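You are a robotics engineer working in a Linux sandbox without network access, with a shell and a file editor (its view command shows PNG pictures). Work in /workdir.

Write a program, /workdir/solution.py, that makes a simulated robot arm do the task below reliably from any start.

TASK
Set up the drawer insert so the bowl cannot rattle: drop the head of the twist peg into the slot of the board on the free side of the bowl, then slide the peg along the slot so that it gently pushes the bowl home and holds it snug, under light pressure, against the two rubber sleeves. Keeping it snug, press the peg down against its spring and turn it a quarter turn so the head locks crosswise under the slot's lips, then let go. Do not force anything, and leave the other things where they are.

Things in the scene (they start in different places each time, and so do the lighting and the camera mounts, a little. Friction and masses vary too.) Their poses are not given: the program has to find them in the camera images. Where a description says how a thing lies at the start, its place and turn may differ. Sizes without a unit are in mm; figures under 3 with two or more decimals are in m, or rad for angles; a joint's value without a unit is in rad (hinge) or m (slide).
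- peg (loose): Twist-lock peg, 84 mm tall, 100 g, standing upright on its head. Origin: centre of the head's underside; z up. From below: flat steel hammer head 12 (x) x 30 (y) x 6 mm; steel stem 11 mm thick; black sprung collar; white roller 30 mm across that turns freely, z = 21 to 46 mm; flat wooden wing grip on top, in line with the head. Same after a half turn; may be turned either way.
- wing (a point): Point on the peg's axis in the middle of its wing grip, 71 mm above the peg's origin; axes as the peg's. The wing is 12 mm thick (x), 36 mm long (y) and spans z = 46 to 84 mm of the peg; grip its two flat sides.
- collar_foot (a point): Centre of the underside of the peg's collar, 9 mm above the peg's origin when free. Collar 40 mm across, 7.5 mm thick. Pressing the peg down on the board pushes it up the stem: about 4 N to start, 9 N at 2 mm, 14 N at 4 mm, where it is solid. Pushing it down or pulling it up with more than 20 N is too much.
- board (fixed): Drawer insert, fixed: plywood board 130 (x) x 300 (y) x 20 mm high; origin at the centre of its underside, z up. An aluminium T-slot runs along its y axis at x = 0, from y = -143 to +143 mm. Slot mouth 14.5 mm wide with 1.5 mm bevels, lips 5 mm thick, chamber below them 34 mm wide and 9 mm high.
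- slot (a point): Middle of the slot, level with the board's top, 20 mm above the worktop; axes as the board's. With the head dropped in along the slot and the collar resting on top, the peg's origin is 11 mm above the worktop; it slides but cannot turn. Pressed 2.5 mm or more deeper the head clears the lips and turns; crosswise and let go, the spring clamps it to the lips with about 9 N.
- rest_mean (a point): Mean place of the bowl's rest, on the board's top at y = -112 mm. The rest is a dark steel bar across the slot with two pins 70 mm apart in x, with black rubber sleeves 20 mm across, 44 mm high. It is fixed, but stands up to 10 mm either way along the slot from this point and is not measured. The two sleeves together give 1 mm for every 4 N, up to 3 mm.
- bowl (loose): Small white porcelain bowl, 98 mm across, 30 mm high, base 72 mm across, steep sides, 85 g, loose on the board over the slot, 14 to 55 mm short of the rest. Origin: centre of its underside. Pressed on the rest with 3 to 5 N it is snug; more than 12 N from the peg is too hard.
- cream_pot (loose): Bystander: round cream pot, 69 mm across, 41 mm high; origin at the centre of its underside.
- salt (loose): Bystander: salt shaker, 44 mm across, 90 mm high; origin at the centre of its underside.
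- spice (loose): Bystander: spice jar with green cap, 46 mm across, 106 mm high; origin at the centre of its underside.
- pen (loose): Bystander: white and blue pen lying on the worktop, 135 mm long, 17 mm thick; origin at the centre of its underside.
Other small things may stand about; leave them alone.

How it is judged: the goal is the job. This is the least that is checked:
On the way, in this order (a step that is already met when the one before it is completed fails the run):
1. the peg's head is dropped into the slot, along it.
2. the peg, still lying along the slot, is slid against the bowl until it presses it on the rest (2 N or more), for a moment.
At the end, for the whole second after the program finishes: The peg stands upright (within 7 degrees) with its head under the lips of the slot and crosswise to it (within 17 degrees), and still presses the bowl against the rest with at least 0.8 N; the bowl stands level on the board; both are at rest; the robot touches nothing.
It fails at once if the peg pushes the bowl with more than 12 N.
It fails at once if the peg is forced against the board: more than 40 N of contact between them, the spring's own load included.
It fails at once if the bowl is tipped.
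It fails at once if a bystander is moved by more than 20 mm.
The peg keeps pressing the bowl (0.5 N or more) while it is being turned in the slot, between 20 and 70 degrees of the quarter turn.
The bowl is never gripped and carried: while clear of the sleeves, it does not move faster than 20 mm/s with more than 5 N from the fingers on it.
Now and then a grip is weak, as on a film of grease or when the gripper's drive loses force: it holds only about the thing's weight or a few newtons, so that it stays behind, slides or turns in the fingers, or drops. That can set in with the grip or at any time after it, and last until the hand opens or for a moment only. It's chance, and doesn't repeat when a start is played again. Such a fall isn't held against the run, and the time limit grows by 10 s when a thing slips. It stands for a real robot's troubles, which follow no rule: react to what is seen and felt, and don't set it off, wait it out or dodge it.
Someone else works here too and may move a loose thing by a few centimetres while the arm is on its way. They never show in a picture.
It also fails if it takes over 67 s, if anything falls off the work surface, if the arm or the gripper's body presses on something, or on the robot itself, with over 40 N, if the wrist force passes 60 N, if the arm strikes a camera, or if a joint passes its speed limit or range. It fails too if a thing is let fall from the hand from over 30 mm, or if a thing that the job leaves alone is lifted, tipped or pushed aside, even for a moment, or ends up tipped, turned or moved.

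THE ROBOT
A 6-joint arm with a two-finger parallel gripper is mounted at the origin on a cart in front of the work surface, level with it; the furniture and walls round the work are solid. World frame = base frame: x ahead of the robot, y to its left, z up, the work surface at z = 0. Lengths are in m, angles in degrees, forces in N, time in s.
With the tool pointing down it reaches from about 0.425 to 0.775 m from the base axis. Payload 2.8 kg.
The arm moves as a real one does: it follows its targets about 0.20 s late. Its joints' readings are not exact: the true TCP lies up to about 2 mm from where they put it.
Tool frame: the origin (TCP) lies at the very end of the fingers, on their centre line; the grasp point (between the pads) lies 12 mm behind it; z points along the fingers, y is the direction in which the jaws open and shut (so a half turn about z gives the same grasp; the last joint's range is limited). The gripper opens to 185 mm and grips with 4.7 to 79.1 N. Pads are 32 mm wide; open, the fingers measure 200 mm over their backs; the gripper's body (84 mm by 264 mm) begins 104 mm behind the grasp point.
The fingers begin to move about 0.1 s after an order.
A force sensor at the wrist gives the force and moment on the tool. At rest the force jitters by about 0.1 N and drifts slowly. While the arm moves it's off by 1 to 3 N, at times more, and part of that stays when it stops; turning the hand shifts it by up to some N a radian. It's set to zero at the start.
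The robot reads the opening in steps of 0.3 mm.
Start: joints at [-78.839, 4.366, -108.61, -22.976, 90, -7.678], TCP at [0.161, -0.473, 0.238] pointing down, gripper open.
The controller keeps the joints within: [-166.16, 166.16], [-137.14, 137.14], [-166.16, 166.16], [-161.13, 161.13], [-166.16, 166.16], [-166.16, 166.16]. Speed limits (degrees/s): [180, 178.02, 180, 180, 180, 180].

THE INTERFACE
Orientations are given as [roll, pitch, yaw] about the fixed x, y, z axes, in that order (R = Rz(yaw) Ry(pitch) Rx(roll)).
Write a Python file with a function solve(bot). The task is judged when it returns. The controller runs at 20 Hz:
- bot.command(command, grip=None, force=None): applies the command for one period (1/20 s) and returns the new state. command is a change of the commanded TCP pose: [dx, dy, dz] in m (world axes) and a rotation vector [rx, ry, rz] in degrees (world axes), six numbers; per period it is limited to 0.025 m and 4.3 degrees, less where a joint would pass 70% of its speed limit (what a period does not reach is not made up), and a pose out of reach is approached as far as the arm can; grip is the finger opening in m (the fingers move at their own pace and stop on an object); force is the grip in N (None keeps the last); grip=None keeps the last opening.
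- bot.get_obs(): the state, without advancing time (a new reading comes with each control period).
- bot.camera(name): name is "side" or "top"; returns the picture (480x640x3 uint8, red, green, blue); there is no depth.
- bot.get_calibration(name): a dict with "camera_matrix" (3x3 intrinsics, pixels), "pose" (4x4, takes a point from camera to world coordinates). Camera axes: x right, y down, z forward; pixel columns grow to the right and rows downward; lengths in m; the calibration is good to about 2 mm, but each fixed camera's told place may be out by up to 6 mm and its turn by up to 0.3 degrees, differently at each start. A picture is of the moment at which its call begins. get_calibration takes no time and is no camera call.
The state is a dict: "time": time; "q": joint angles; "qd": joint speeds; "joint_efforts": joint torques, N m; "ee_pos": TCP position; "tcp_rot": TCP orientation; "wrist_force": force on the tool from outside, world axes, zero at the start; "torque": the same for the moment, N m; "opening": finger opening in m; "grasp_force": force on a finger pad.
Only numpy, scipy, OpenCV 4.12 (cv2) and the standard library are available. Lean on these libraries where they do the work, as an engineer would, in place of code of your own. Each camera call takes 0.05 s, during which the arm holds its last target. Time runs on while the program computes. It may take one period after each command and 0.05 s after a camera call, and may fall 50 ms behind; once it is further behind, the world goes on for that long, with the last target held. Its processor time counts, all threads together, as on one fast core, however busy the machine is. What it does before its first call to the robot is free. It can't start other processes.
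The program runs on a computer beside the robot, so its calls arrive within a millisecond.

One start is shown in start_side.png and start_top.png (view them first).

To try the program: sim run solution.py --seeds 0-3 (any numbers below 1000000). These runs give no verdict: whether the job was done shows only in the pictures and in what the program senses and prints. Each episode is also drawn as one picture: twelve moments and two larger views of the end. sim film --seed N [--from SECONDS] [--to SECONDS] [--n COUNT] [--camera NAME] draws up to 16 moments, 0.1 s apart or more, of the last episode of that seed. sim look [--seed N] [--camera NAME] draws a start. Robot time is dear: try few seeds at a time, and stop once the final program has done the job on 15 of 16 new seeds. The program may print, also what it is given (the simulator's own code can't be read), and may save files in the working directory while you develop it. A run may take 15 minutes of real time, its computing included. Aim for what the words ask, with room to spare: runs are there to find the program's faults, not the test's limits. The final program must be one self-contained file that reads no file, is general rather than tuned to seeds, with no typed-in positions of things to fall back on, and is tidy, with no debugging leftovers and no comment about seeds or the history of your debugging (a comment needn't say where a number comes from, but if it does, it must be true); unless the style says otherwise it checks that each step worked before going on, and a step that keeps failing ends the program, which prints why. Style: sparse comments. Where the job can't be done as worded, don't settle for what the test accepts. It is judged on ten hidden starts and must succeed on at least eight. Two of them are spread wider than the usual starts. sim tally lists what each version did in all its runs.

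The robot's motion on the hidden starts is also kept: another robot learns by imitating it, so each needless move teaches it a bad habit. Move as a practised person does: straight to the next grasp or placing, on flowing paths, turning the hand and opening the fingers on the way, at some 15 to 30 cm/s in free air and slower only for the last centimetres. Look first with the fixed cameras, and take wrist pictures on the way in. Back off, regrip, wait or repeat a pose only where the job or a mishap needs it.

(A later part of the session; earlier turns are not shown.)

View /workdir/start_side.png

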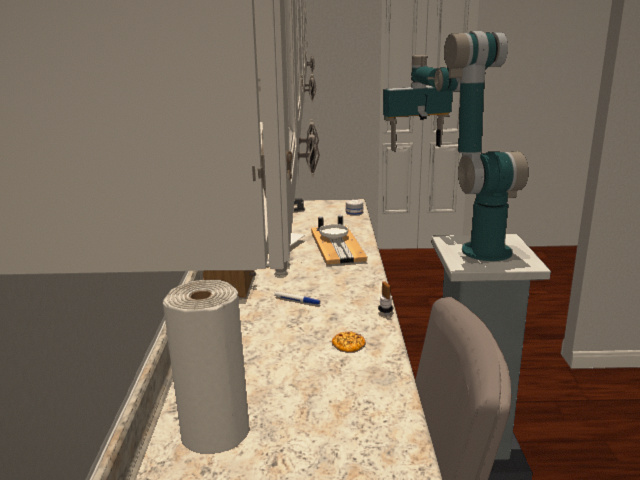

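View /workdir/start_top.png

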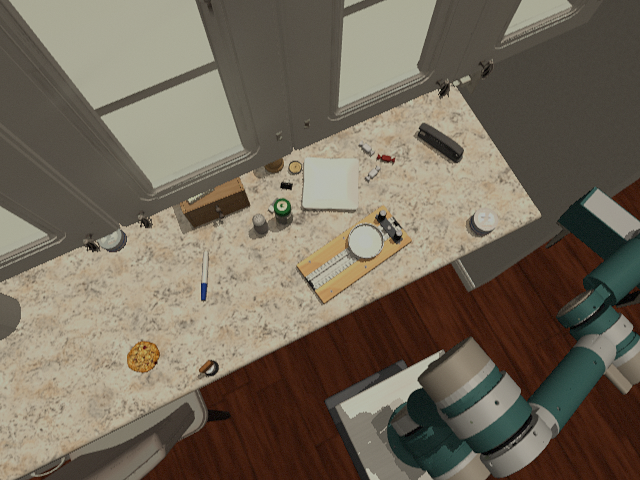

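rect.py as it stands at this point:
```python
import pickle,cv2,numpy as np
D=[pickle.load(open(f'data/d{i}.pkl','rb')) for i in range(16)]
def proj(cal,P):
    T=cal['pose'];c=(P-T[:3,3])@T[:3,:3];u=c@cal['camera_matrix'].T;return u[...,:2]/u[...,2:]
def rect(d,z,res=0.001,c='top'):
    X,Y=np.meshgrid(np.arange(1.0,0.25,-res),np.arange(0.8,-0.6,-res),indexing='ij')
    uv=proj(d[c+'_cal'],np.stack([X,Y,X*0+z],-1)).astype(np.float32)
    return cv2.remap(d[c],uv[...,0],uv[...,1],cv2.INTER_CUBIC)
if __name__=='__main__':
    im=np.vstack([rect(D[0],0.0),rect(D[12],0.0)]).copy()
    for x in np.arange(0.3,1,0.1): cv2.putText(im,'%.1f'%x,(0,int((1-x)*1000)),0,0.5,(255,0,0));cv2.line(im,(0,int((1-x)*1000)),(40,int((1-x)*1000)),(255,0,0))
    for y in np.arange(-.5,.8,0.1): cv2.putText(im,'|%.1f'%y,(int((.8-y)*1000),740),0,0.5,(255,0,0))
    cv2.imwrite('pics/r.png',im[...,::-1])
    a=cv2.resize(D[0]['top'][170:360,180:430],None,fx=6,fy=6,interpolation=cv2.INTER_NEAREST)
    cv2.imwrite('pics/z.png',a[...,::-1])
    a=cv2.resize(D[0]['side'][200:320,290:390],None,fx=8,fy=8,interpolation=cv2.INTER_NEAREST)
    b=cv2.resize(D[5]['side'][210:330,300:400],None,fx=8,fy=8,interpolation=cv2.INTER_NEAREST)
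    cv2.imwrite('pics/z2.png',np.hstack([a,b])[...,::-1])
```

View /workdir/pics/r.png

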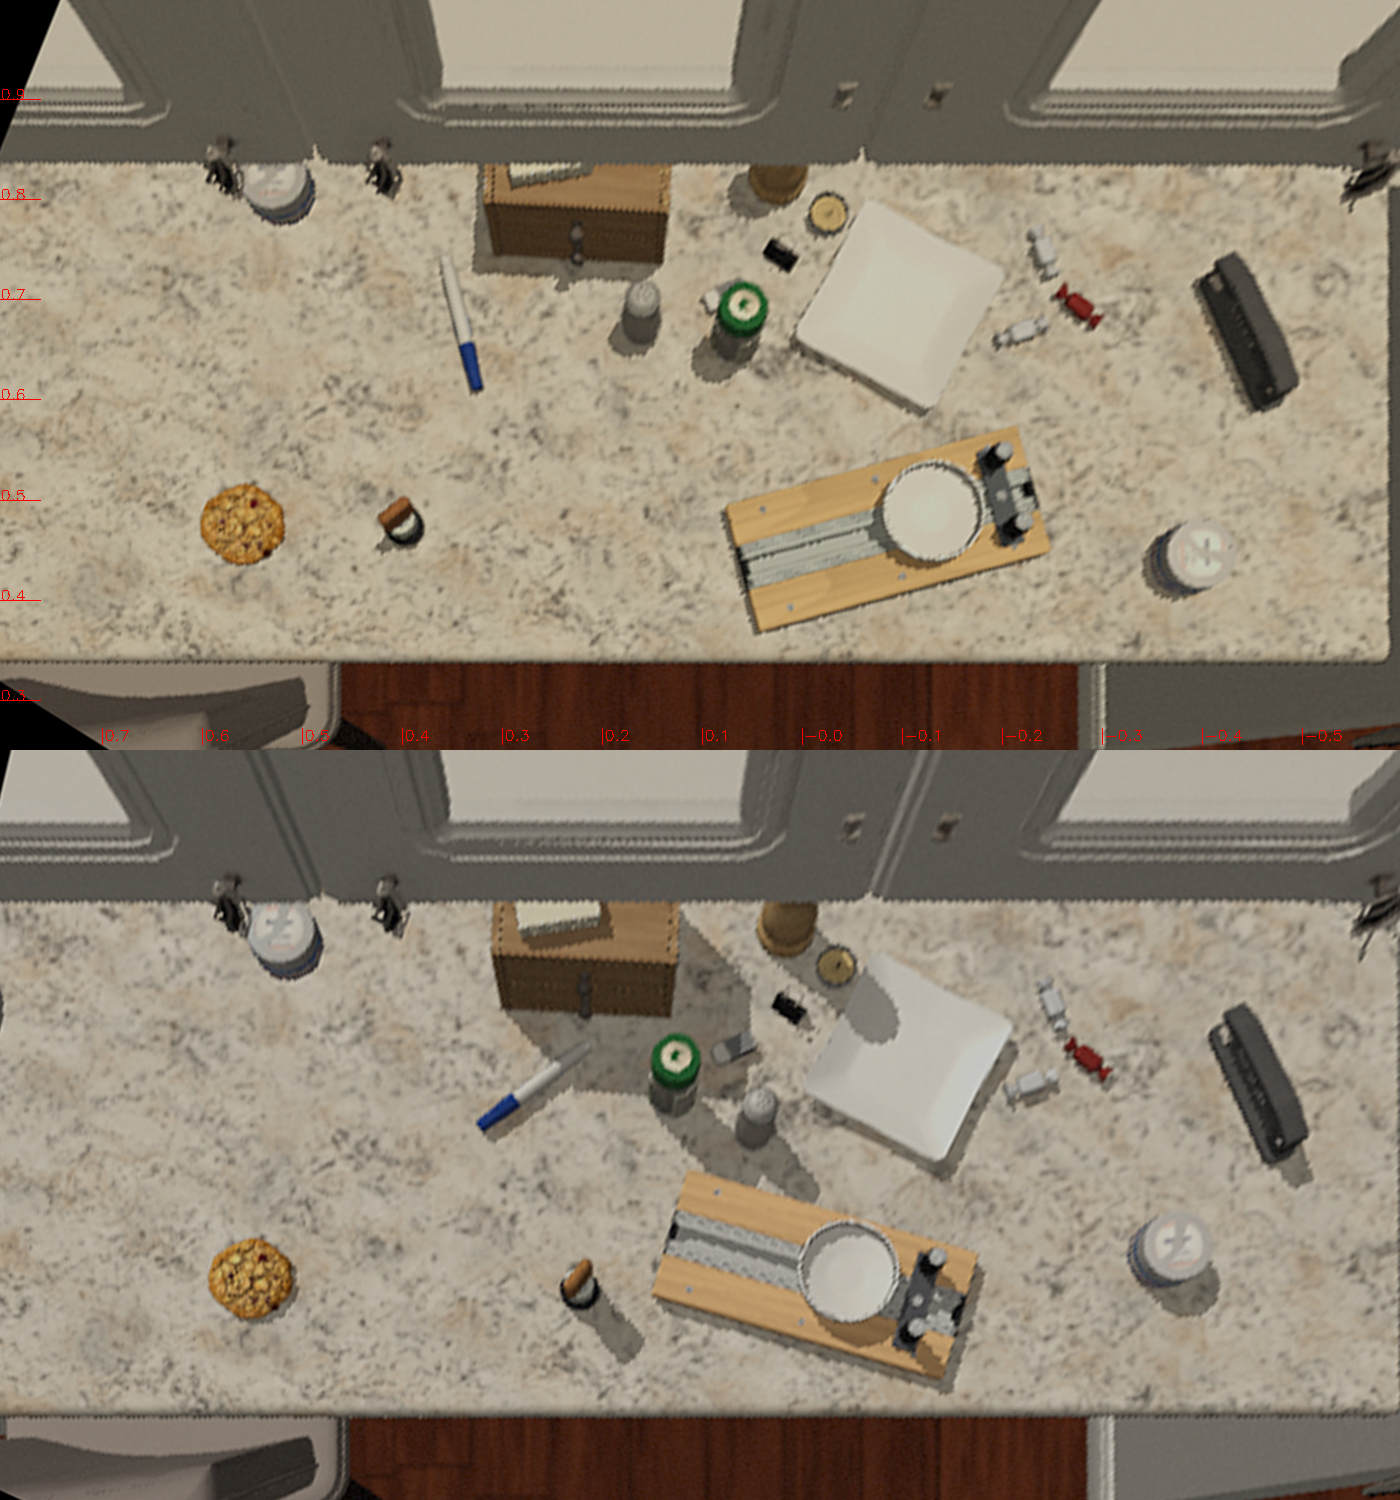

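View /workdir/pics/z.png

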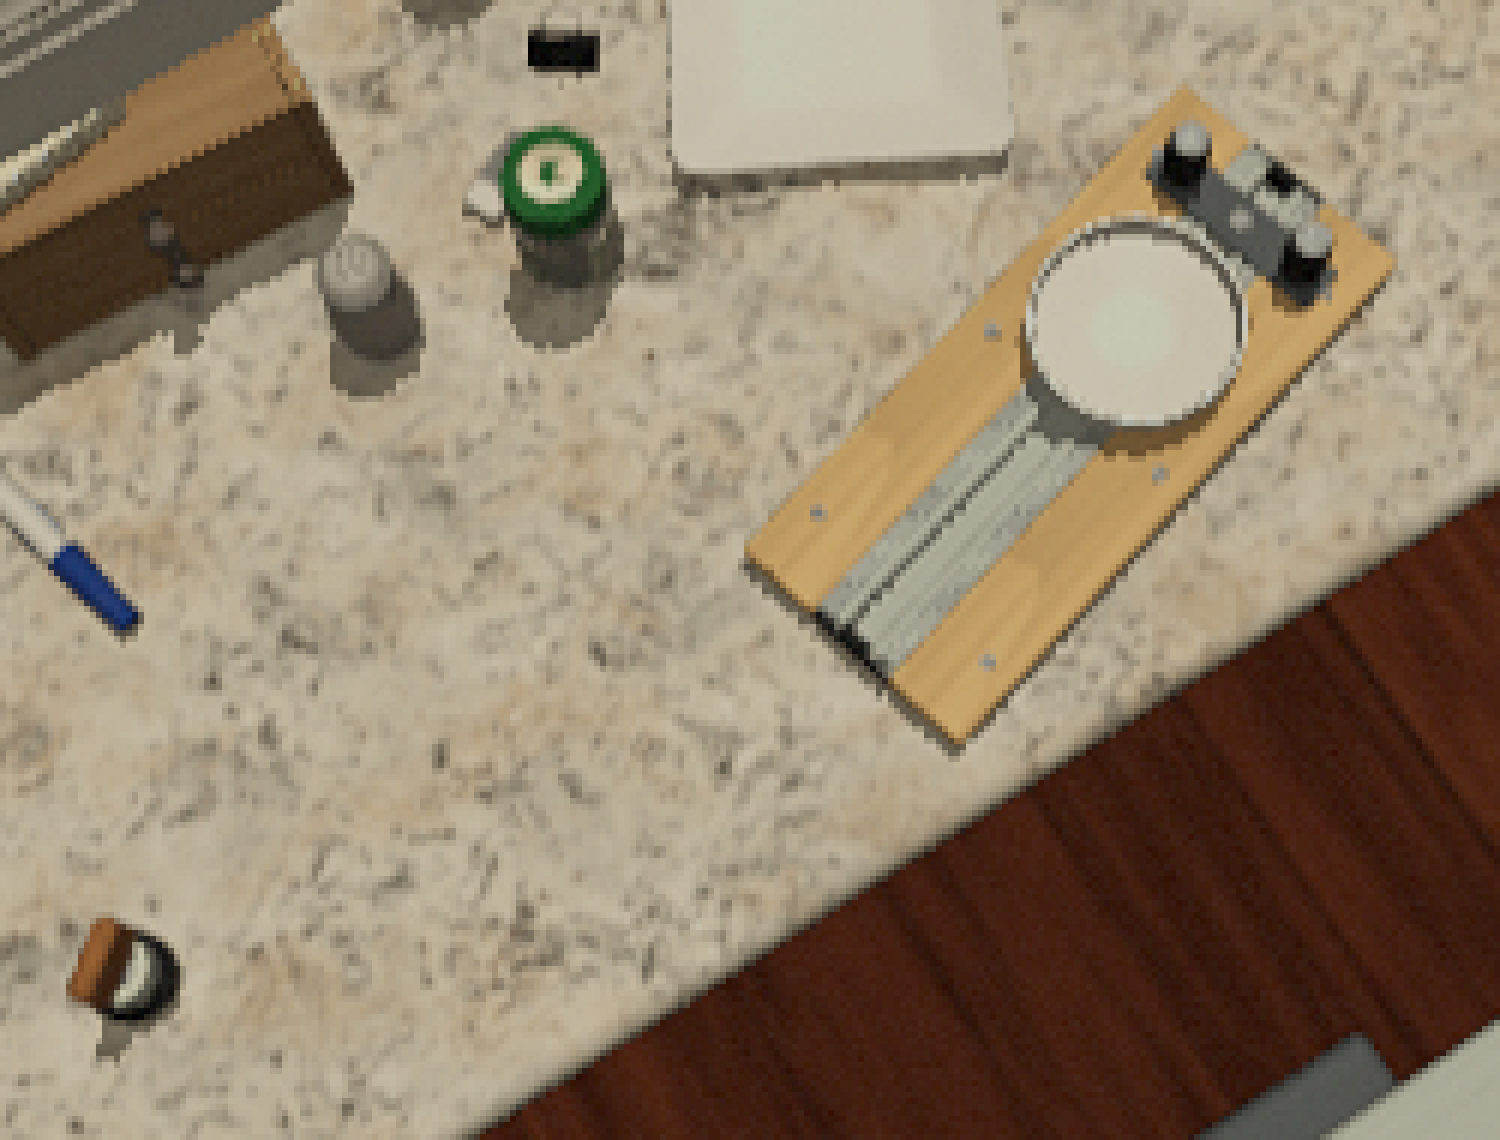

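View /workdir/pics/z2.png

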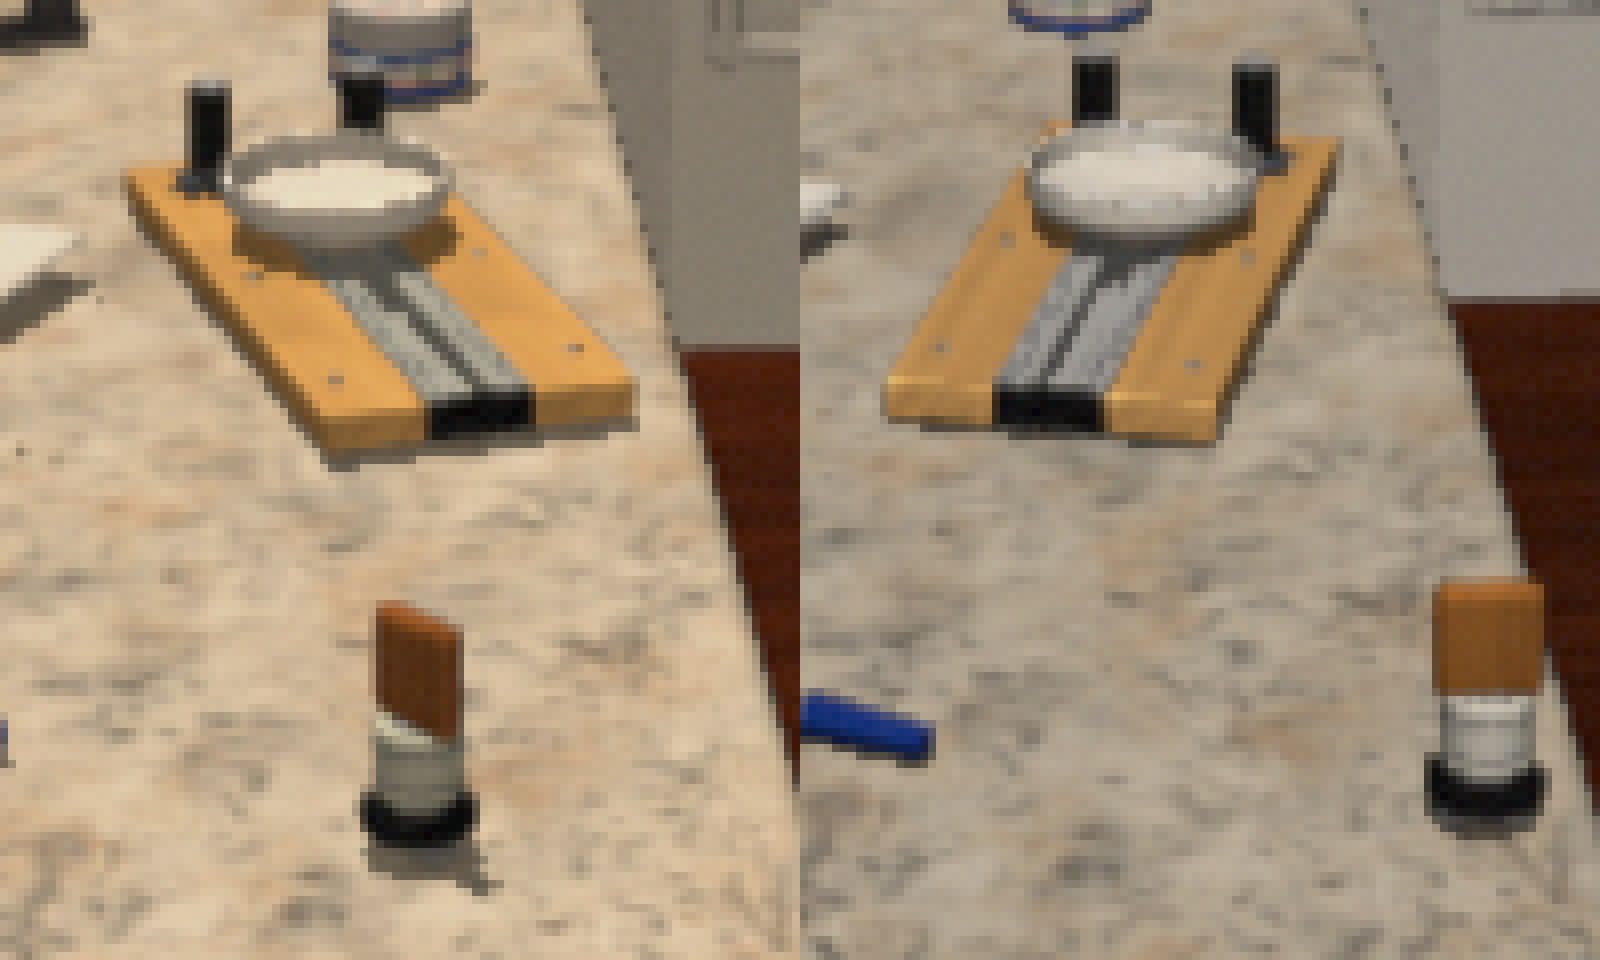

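```bash
cd /workdir; cat > t1.py <<'E'
from rect import *
def ray(cal,u,v):
    T=cal['pose'];d=T[:3,:3]@np.linalg.inv(cal['camera_matrix'])@[u,v,1];return T[:3,3],d
ims=[];i2=[]
for i,d in enumerate(D):
    r=rect(d,0.02,0.004).astype(np.float32)
    s=(r[...,0]-r[...,2])/(r.sum(-1)+10); t=(r[...,0]-r[...,1])/(r.sum(-1)+10)
    ims.append(np.clip(np.dstack([s*0,s*700,t*1200]),0,255).astype(np.uint8))
cv2.imwrite('pics/a.png',np.vstack([np.hstack(ims[i*4:i*4+4]) for i in range(4)]))
# camera error spread from static scene
ref=cv2.cvtColor(rect(D[0],0,0.002),cv2.COLOR_RGB2GRAY).astype(np.float32)
for i,d in enumerate(D):
    g=cv2.cvtColor(rect(d,0,0.002),cv2.COLOR_RGB2GRAY).astype(np.float32)
    o=[]
    for sl in (np.s_[130:320,20:170],np.s_[100:320,560:680]):
        hp=lambda a:np.clip(a-cv2.GaussianBlur(a,(0,0),3),-8,8)[sl].copy()
        o+=list(np.array(cv2.phaseCorrelate(hp(ref),hp(g))[0])*2)
    print(i,np.round(o,1))
cv2.imwrite('pics/b.png',cv2.resize(D[0]['side'][:330,200:560,::-1],None,fx=4,fy=4,interpolation=cv2.INTER_CUBIC))
E
python3 t1.py
```

View /workdir/pics/a.png

View /workdir/pics/b.png

```text
0 [0. 0. 0. 1.]
1 [ 6.8 -9.5 10.8 -5.8]
2 [11.3 -3.6 15.8 -6.2]
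3 [7.9 0.9 6.  5.7]
4 [ 8.8 -3.7  8.6 -0.7]
5 [  4.1 -10.5   9.5  -9.2]
6 [ 7.7 -3.9 13.2 -7.8]
7 [ 5.1 -5.5  8.7 -8.5]
8 [ 8.7 -4.3 12.7 -2.6]
9 [  5.1 -12.4   8.5  -9.7]
10 [ 4.5 -5.1  5.2 -2.1]
11 [ 3.4 -6.1  5.5 -1.8]
12 [8.3 4.6 9.5 3.5]
13 [ 4.  -9.6  9.5 -8.2]
14 [-0.7 -0.9  3.  -5.1]
15 [ 2.9 -3.1  5.3 -3.8]
```

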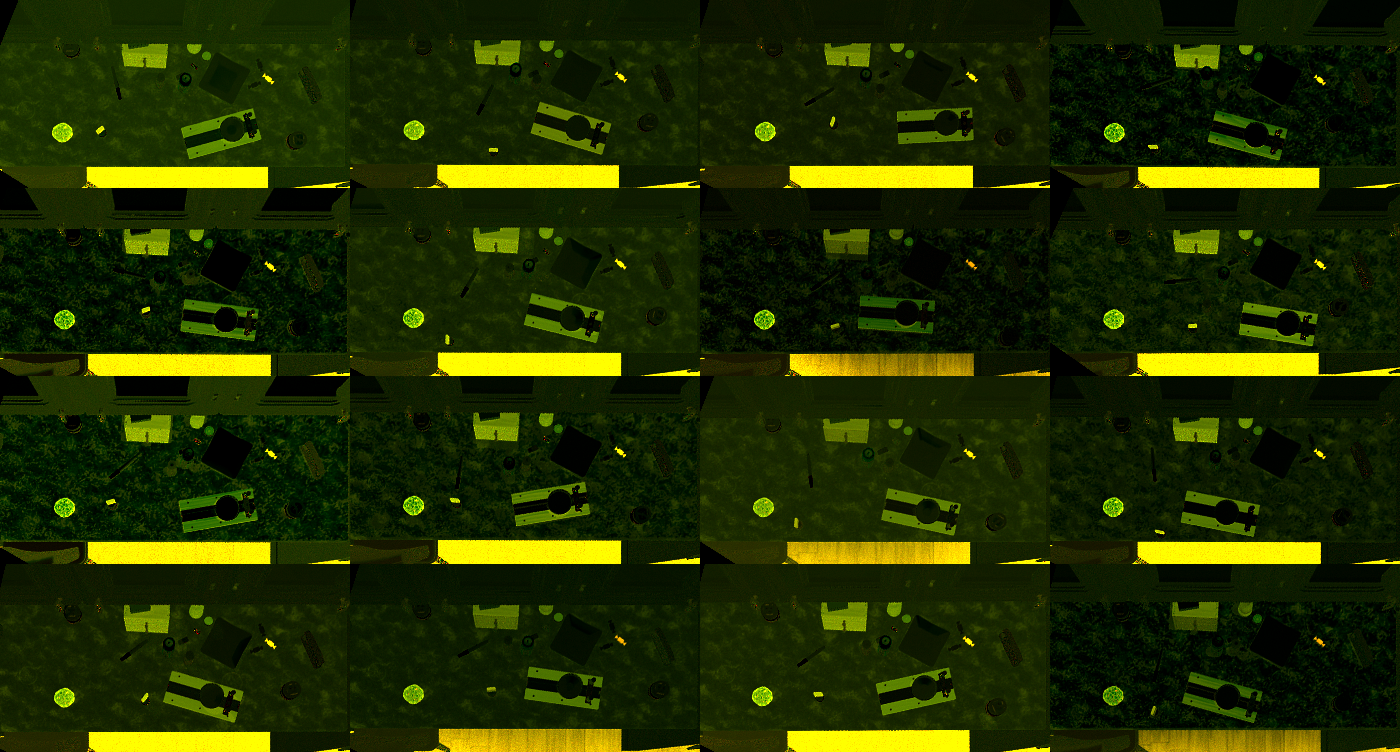

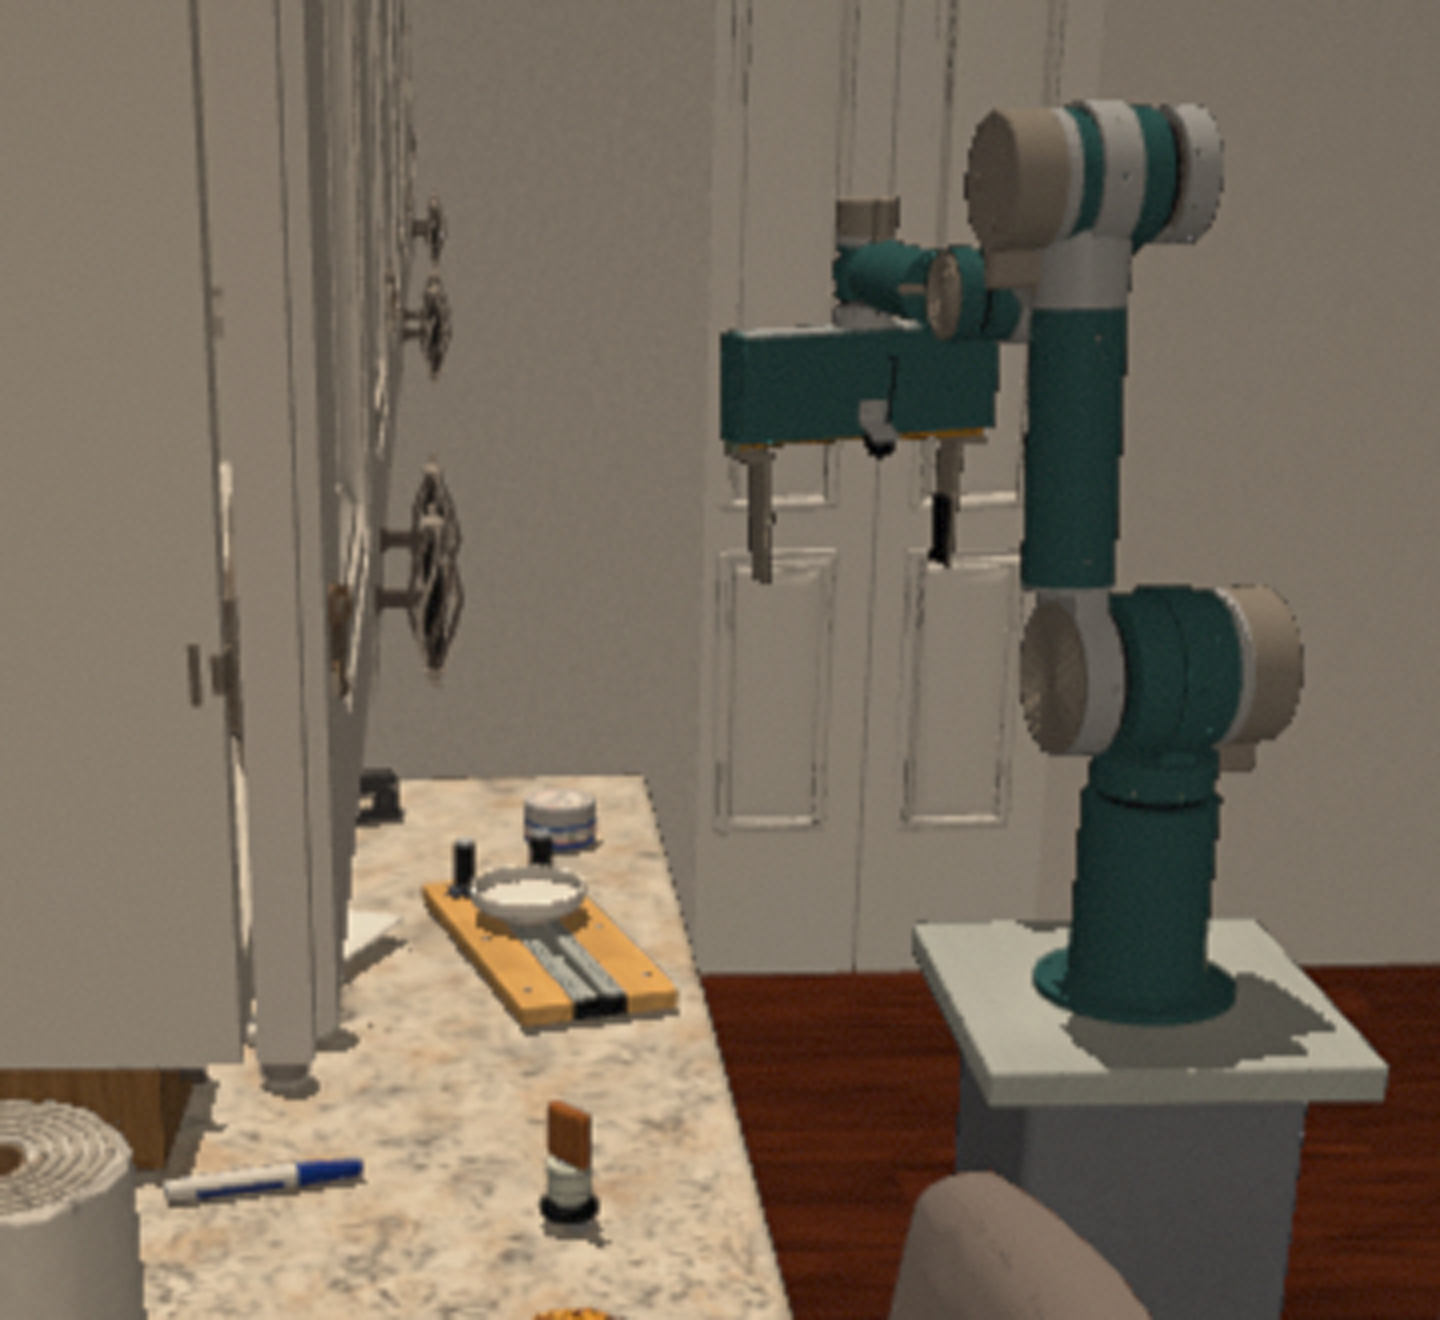

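```bash
cd /workdir; cat > vis0.py <<'E'
import numpy as np, cv2
from scipy.spatial.transform import Rotation as Rot
def proj(cal,P):
    T=cal['pose'];c=(P-T[:3,3])@T[:3,:3];u=c@cal['camera_matrix'].T;return u[...,:2]/u[...,2:]
def plan(img,cal,z,res):
    X,Y=np.meshgrid(np.arange(0.30,0.80,res),np.arange(-0.6,0.75,res),indexing='ij')
    uv=proj(cal,np.stack([X,Y,X*0+z],-1)).astype(np.float32)
    return cv2.remap(img,uv[...,0],uv[...,1],cv2.INTER_LINEAR).astype(np.float32),X,Y
def chroma(r): return (r[...,0]-r[...,2])/(r.sum(-1)+10)
def crude(img,cal):
    r,X,Y=plan(img,cal,0.02,0.002); c=chroma(r); c-=np.median(c)
    m=((c>0.07)&(r[...,1]>0.6*r[...,0])).astype(np.uint8)
    m=cv2.morphologyEx(m,cv2.MORPH_OPEN,np.ones((5,5)))
    m=cv2.morphologyEx(m,cv2.MORPH_CLOSE,cv2.getStructuringElement(2,(29,29)))
    best=None
    for k in cv2.findContours(m,0,1)[0]:
        (u,v),(w,h),a=cv2.minAreaRect(k)
        if w<h: w,h,a=h,w,a+90
        e=abs(w-150)+abs(h-65)
        if best is None or e<best[0]: best=(e,0.3+v*.002,-0.6+u*.002,-((a+90)%180-90))
    r,X,Y=plan(img,cal,0.07,0.002); c=chroma(r); c-=np.median(c)
    n,l,st,ce=cv2.connectedComponentsWithStats((c>0.11).astype(np.uint8))
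    out=[]
    for i in range(1,n):
        if 60<st[i,4]<300:
            p=np.c_[X[l==i],Y[l==i]]; mu=p.mean(0); w,v=np.linalg.eigh(np.cov(p.T))
            if mu[0]<0.62 and mu[1]>0.1: out.append((*mu,np.degrees(np.arctan2(-v[0,1],v[1,1]))%180,st[i,4]))
    return best,out
if __name__=='__main__':
    from rect import D
    for i,d in enumerate(D):
        b,p=crude(d['top'],d['top_cal']);print(i,np.round(b,3),np.round(p,3))
    # cabinet: bottom edge line and knobs
    def ray(cal,u,v):
        T=cal['pose'];d=T[:3,:3]@np.linalg.inv(cal['camera_matrix'])@[u,v,1];return T[:3,3],d
    o,r=ray(D[0]['side_cal'],200+315/4,1060/4)
    for z in (0.3,0.35,0.4,0.45,0.5): print(o+r*(z-o[2])/r[2], .835-.487*z)
    o,r=ray(D[0]['side_cal'],200+465/4,590/4)
    for y in (0.3,0.4,0.5,0.6): print(o+r*(y-o[1])/r[1])
    o,r=ray(D[0]['side_cal'],200+865/4,200/4);print(o+r*(-.473-o[1])/r[1])
E
python3 vis0.py
```

```text
0 [ 1.019  0.467 -0.083 15.255] [[  0.471   0.393  44.604 149.   ]]
1 [  1.35    0.488  -0.082 -16.955] [[  0.394   0.227 178.359 120.   ]]
2 [ 0.331  0.499 -0.139  2.862] [[  0.503   0.268  74.635 123.   ]]
3 [ 2.0680e+00  4.6000e-01  1.2000e-02 -1.4868e+01] [[  0.406   0.381 177.093 127.   ]]
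4 [ 0.915  0.474 -0.076 -7.512] [[  0.502   0.218  24.93  139.   ]]
5 [  0.857   0.482  -0.055 -14.036] [[  0.388   0.404  92.78  126.   ]]
6 [ 0.928  0.495  0.016 -4.086] [[  0.44    0.259  20.051 102.   ]]
7 [ 1.147  0.457 -0.111 -9.197] [[  0.441   0.23    4.026 123.   ]]
8 [ 1.052  0.464 -0.071  9.762] [[  0.486   0.353  12.384 146.   ]]
9 [ 1.354e+00  4.900e-01 -1.000e-03  9.583e+00] [[  0.492   0.375 169.565 147.   ]]
10 [94.     0.767  0.218 -0.   ] [[  0.405   0.408  91.697 124.   ]]
11 [  1.258   0.451   0.121 -11.31 ] [[  0.37    0.356 166.339 111.   ]]
12 [ 1.8310e+00  4.7100e-01 -1.1000e-02 -1.6314e+01] [[  0.455   0.221  56.782 130.   ]]
13 [ 0.643  0.505 -0.052 -8.366] [[  0.49    0.235   6.689 100.   ]]
14 [ 0.846  0.492 -0.062 12.529] [[  0.469   0.323 176.566 139.   ]]
15 [94.     0.768  0.221 -0.   ] [[ 0.407  0.381 68.65  86.   ]]
[0.61139927 0.79314836 0.3       ] 0.6889
[0.60485038 0.90581227 0.35      ] 0.66455
[0.59830149 1.01847617 0.4       ] 0.6402
[0.5917526  1.13114008 0.45      ] 0.61585
[0.58520371 1.24380399 0.5       ] 0.5914999999999999
[0.53550616 0.3        0.40226794]
[0.53670331 0.4        0.42511851]
[0.53790045 0.5        0.44796909]
[0.53909759 0.6        0.47081967]
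[ 0.16042541 -0.473       0.57990884]
```

```bash
cd /workdir; cat vis0.py | sed '/^if __name__/,$d' > ex1.py; cat >> ex1.py <<'E'
import pickle,time
def solve(bot):
    L=[];P=[]
    cal={c:bot.get_calibration(c) for c in('top','side')}
    def pic(tag):
        for c in cal:
            o=bot.get_obs();P.append((tag,c,o,bot.camera(c)))
    pic('start')
    b,p=crude(P[0][3],cal['top']);p=p[0];print(b,p)
    o=bot.get_obs();cur=np.r_[o['ee_pos'],o['tcp_rot'][2]]
    def go(t,tag,**k):
        nonlocal cur
        d=t-cur;cur=t.copy();o=bot.command([*d[:3],0,0,d[3]],**k);L.append((tag,cur.copy(),o));return o
    def move(t,T,tag,polar=False,pics=0,**k):
        a=cur.copy();t=np.array(t,float);n=int(T*20)
        for i in range(1,n+1):
            s=i/n;s=s**3*(10-15*s+6*s*s);q=a+(t-a)*s
            if polar:
                r=np.hypot(*a[:2])*(1-s)+np.hypot(*t[:2])*s-0.06*4*s*(1-s);az=np.arctan2(a[1],a[0])*(1-s)+np.arctan2(t[1],t[0])*s
                q[:2]=r*np.cos(az),r*np.sin(az)
            go(q,tag,**k)
            if pics and i%pics==0: pic(tag)
    def wait(T,tag,**k):
        for i in range(int(T*20)): go(cur,tag,**k)
    yaw=(p[2]+90+120)%180-120
    move([p[0],p[1],0.13,yaw],4.5,'transit',True,10,grip=0.05,force=50);wait(.7,'w');pic('above')
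    move([p[0],p[1],0.059,yaw],1,'down');wait(.7,'w');pic('at')
    wait(1.2,'close',grip=0.0);pic('closed')
    move([p[0],p[1],0.105,yaw],1,'lift');wait(.7,'w');pic('lifted')
    a=np.radians(b[3]);u=np.array([-np.sin(a),np.cos(a)]);t=np.array(b[1:3])+0.105*u
    move([*t,0.095,b[3]-90],2,'carry',False,10);wait(1,'w');pic('hover')
    for k in (30,60,90,135,180):
        move([*t,0.095,b[3]-90+k],1,'turn');wait(.7,'w');pic('turn%d'%k)
    move([*t,0.095,b[3]-90],3,'turnback');wait(1,'w')
    for v in (0.005,0.015):
        move([*(t-0.02*u),0.095,b[3]-90],0.02/v,'slide');wait(1,'w')
        move([*t,0.095,b[3]-90],0.02/v,'slide');wait(1,'w')
    pickle.dump((cal,L,P,b,p),open('data/e_%d.pkl'%time.time_ns(),'wb'))
E
sim run ex1.py --seeds 0-1; ls data pics
```

```text
seed 0: ran (43.6 s)
  peaks (forces smoothed over 0.04 s; joint_speed as a share of its limit): {'wrist_N': 2.0, 'joint_speed': 0.48}
  printed:
    (1.350067138671875, 0.4882384033203125, -0.081657958984375, -16.955312728881836) (np.float64(0.3943500000000001), np.float64(0.22700000000000076), np.float64(178.35906153897153), np.int32(120))
seed 1: ran (43.65 s, 0.05 s of it while the program computed)
  peaks (forces smoothed over 0.04 s; joint_speed as a share of its limit): {'wrist_N': 2.62, 'joint_speed': 0.48}
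  printed:
    (1.0193557739257812, 0.4671461181640625, -0.08286914062499995, 15.255119323730469) (np.float64(0.4709395973154359), np.float64(0.39331543624161147), np.float64(44.603691798802636), np.int32(149))
seed 0 drawn, picture: /workdir/pics/film_18_0.png
seed 1 drawn, picture: /workdir/pics/film_18_1.png
2 run
data:
d0.pkl
d1.pkl
d10.pkl
d11.pkl
d12.pkl
d13.pkl
d14.pkl
d15.pkl
d2.pkl
d3.pkl
d4.pkl
d5.pkl
d6.pkl
d7.pkl
d8.pkl
d9.pkl
e_1799213737009378244.pkl
e_1799213737371714782.pkl

pics:
a.png
b.png
film_18_0.png
film_18_1.png
look_1.png
m0.png
m1.png
ms.png
r.png
z.png
z2.png
```

View /workdir/pics/film_18_1.png

```bash
cd /workdir; cd data; i=0; for f in $(ls e_*.pkl); do mv $f e$i.pkl; i=$((i+1)); done; cd ..; python3 -c "import matplotlib; print(matplotlib.__version__)"; cat > t2.py <<'E'
import pickle,cv2,numpy as np
from vis0 import proj
cal,L,P,b,p=pickle.load(open('data/e0.pkl','rb'));print(b)
for c,w,z in (('top',110,1.4),('side',60,2.6)):
    ims=[]
    for tag,cc,o,im in P:
        if cc!=c: continue
        u,v=proj(cal[c],o['ee_pos']+[0,0,0.04 if c=='side' else 0.08]).astype(int)
        a=cv2.getRectSubPix(im,(2*w,2*w),(float(u),float(v)))
        a=cv2.resize(a,None,fx=z,fy=z,interpolation=cv2.INTER_CUBIC);cv2.putText(a,tag,(5,15),0,.5,(255,255,0));ims.append(a)
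    ims+=[ims[0]*0]*(-len(ims)%5)
    cv2.imwrite(f'pics/{c}.png',np.vstack([np.hstack(ims[i:i+5]) for i in range(0,len(ims),5)])[...,::-1])
E
python3 t2.py
```

View /workdir/pics/top.png

View /workdir/pics/side.png

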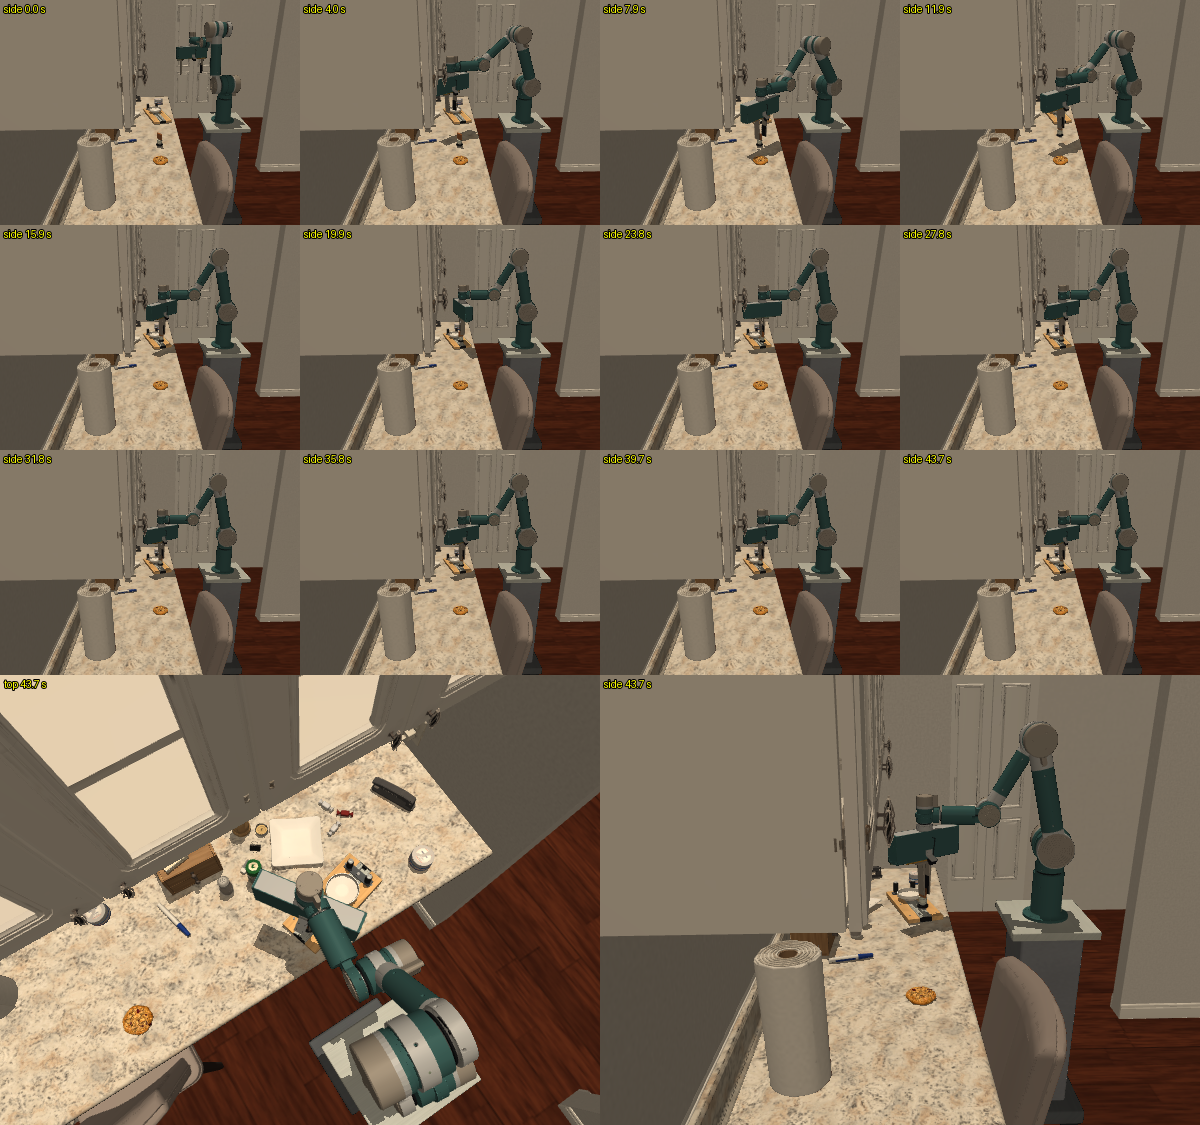

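```text
(1.0193557739257812, 0.4671461181640625, -0.08286914062499995, 15.255119323730469)
Traceback (most recent call last):
  File "<string>", line 1, in <module>
    import matplotlib; print(matplotlib.__version__)
    ^^^^^^^^^^^^^^^^^
ModuleNotFoundError: No module named 'matplotlib'
```

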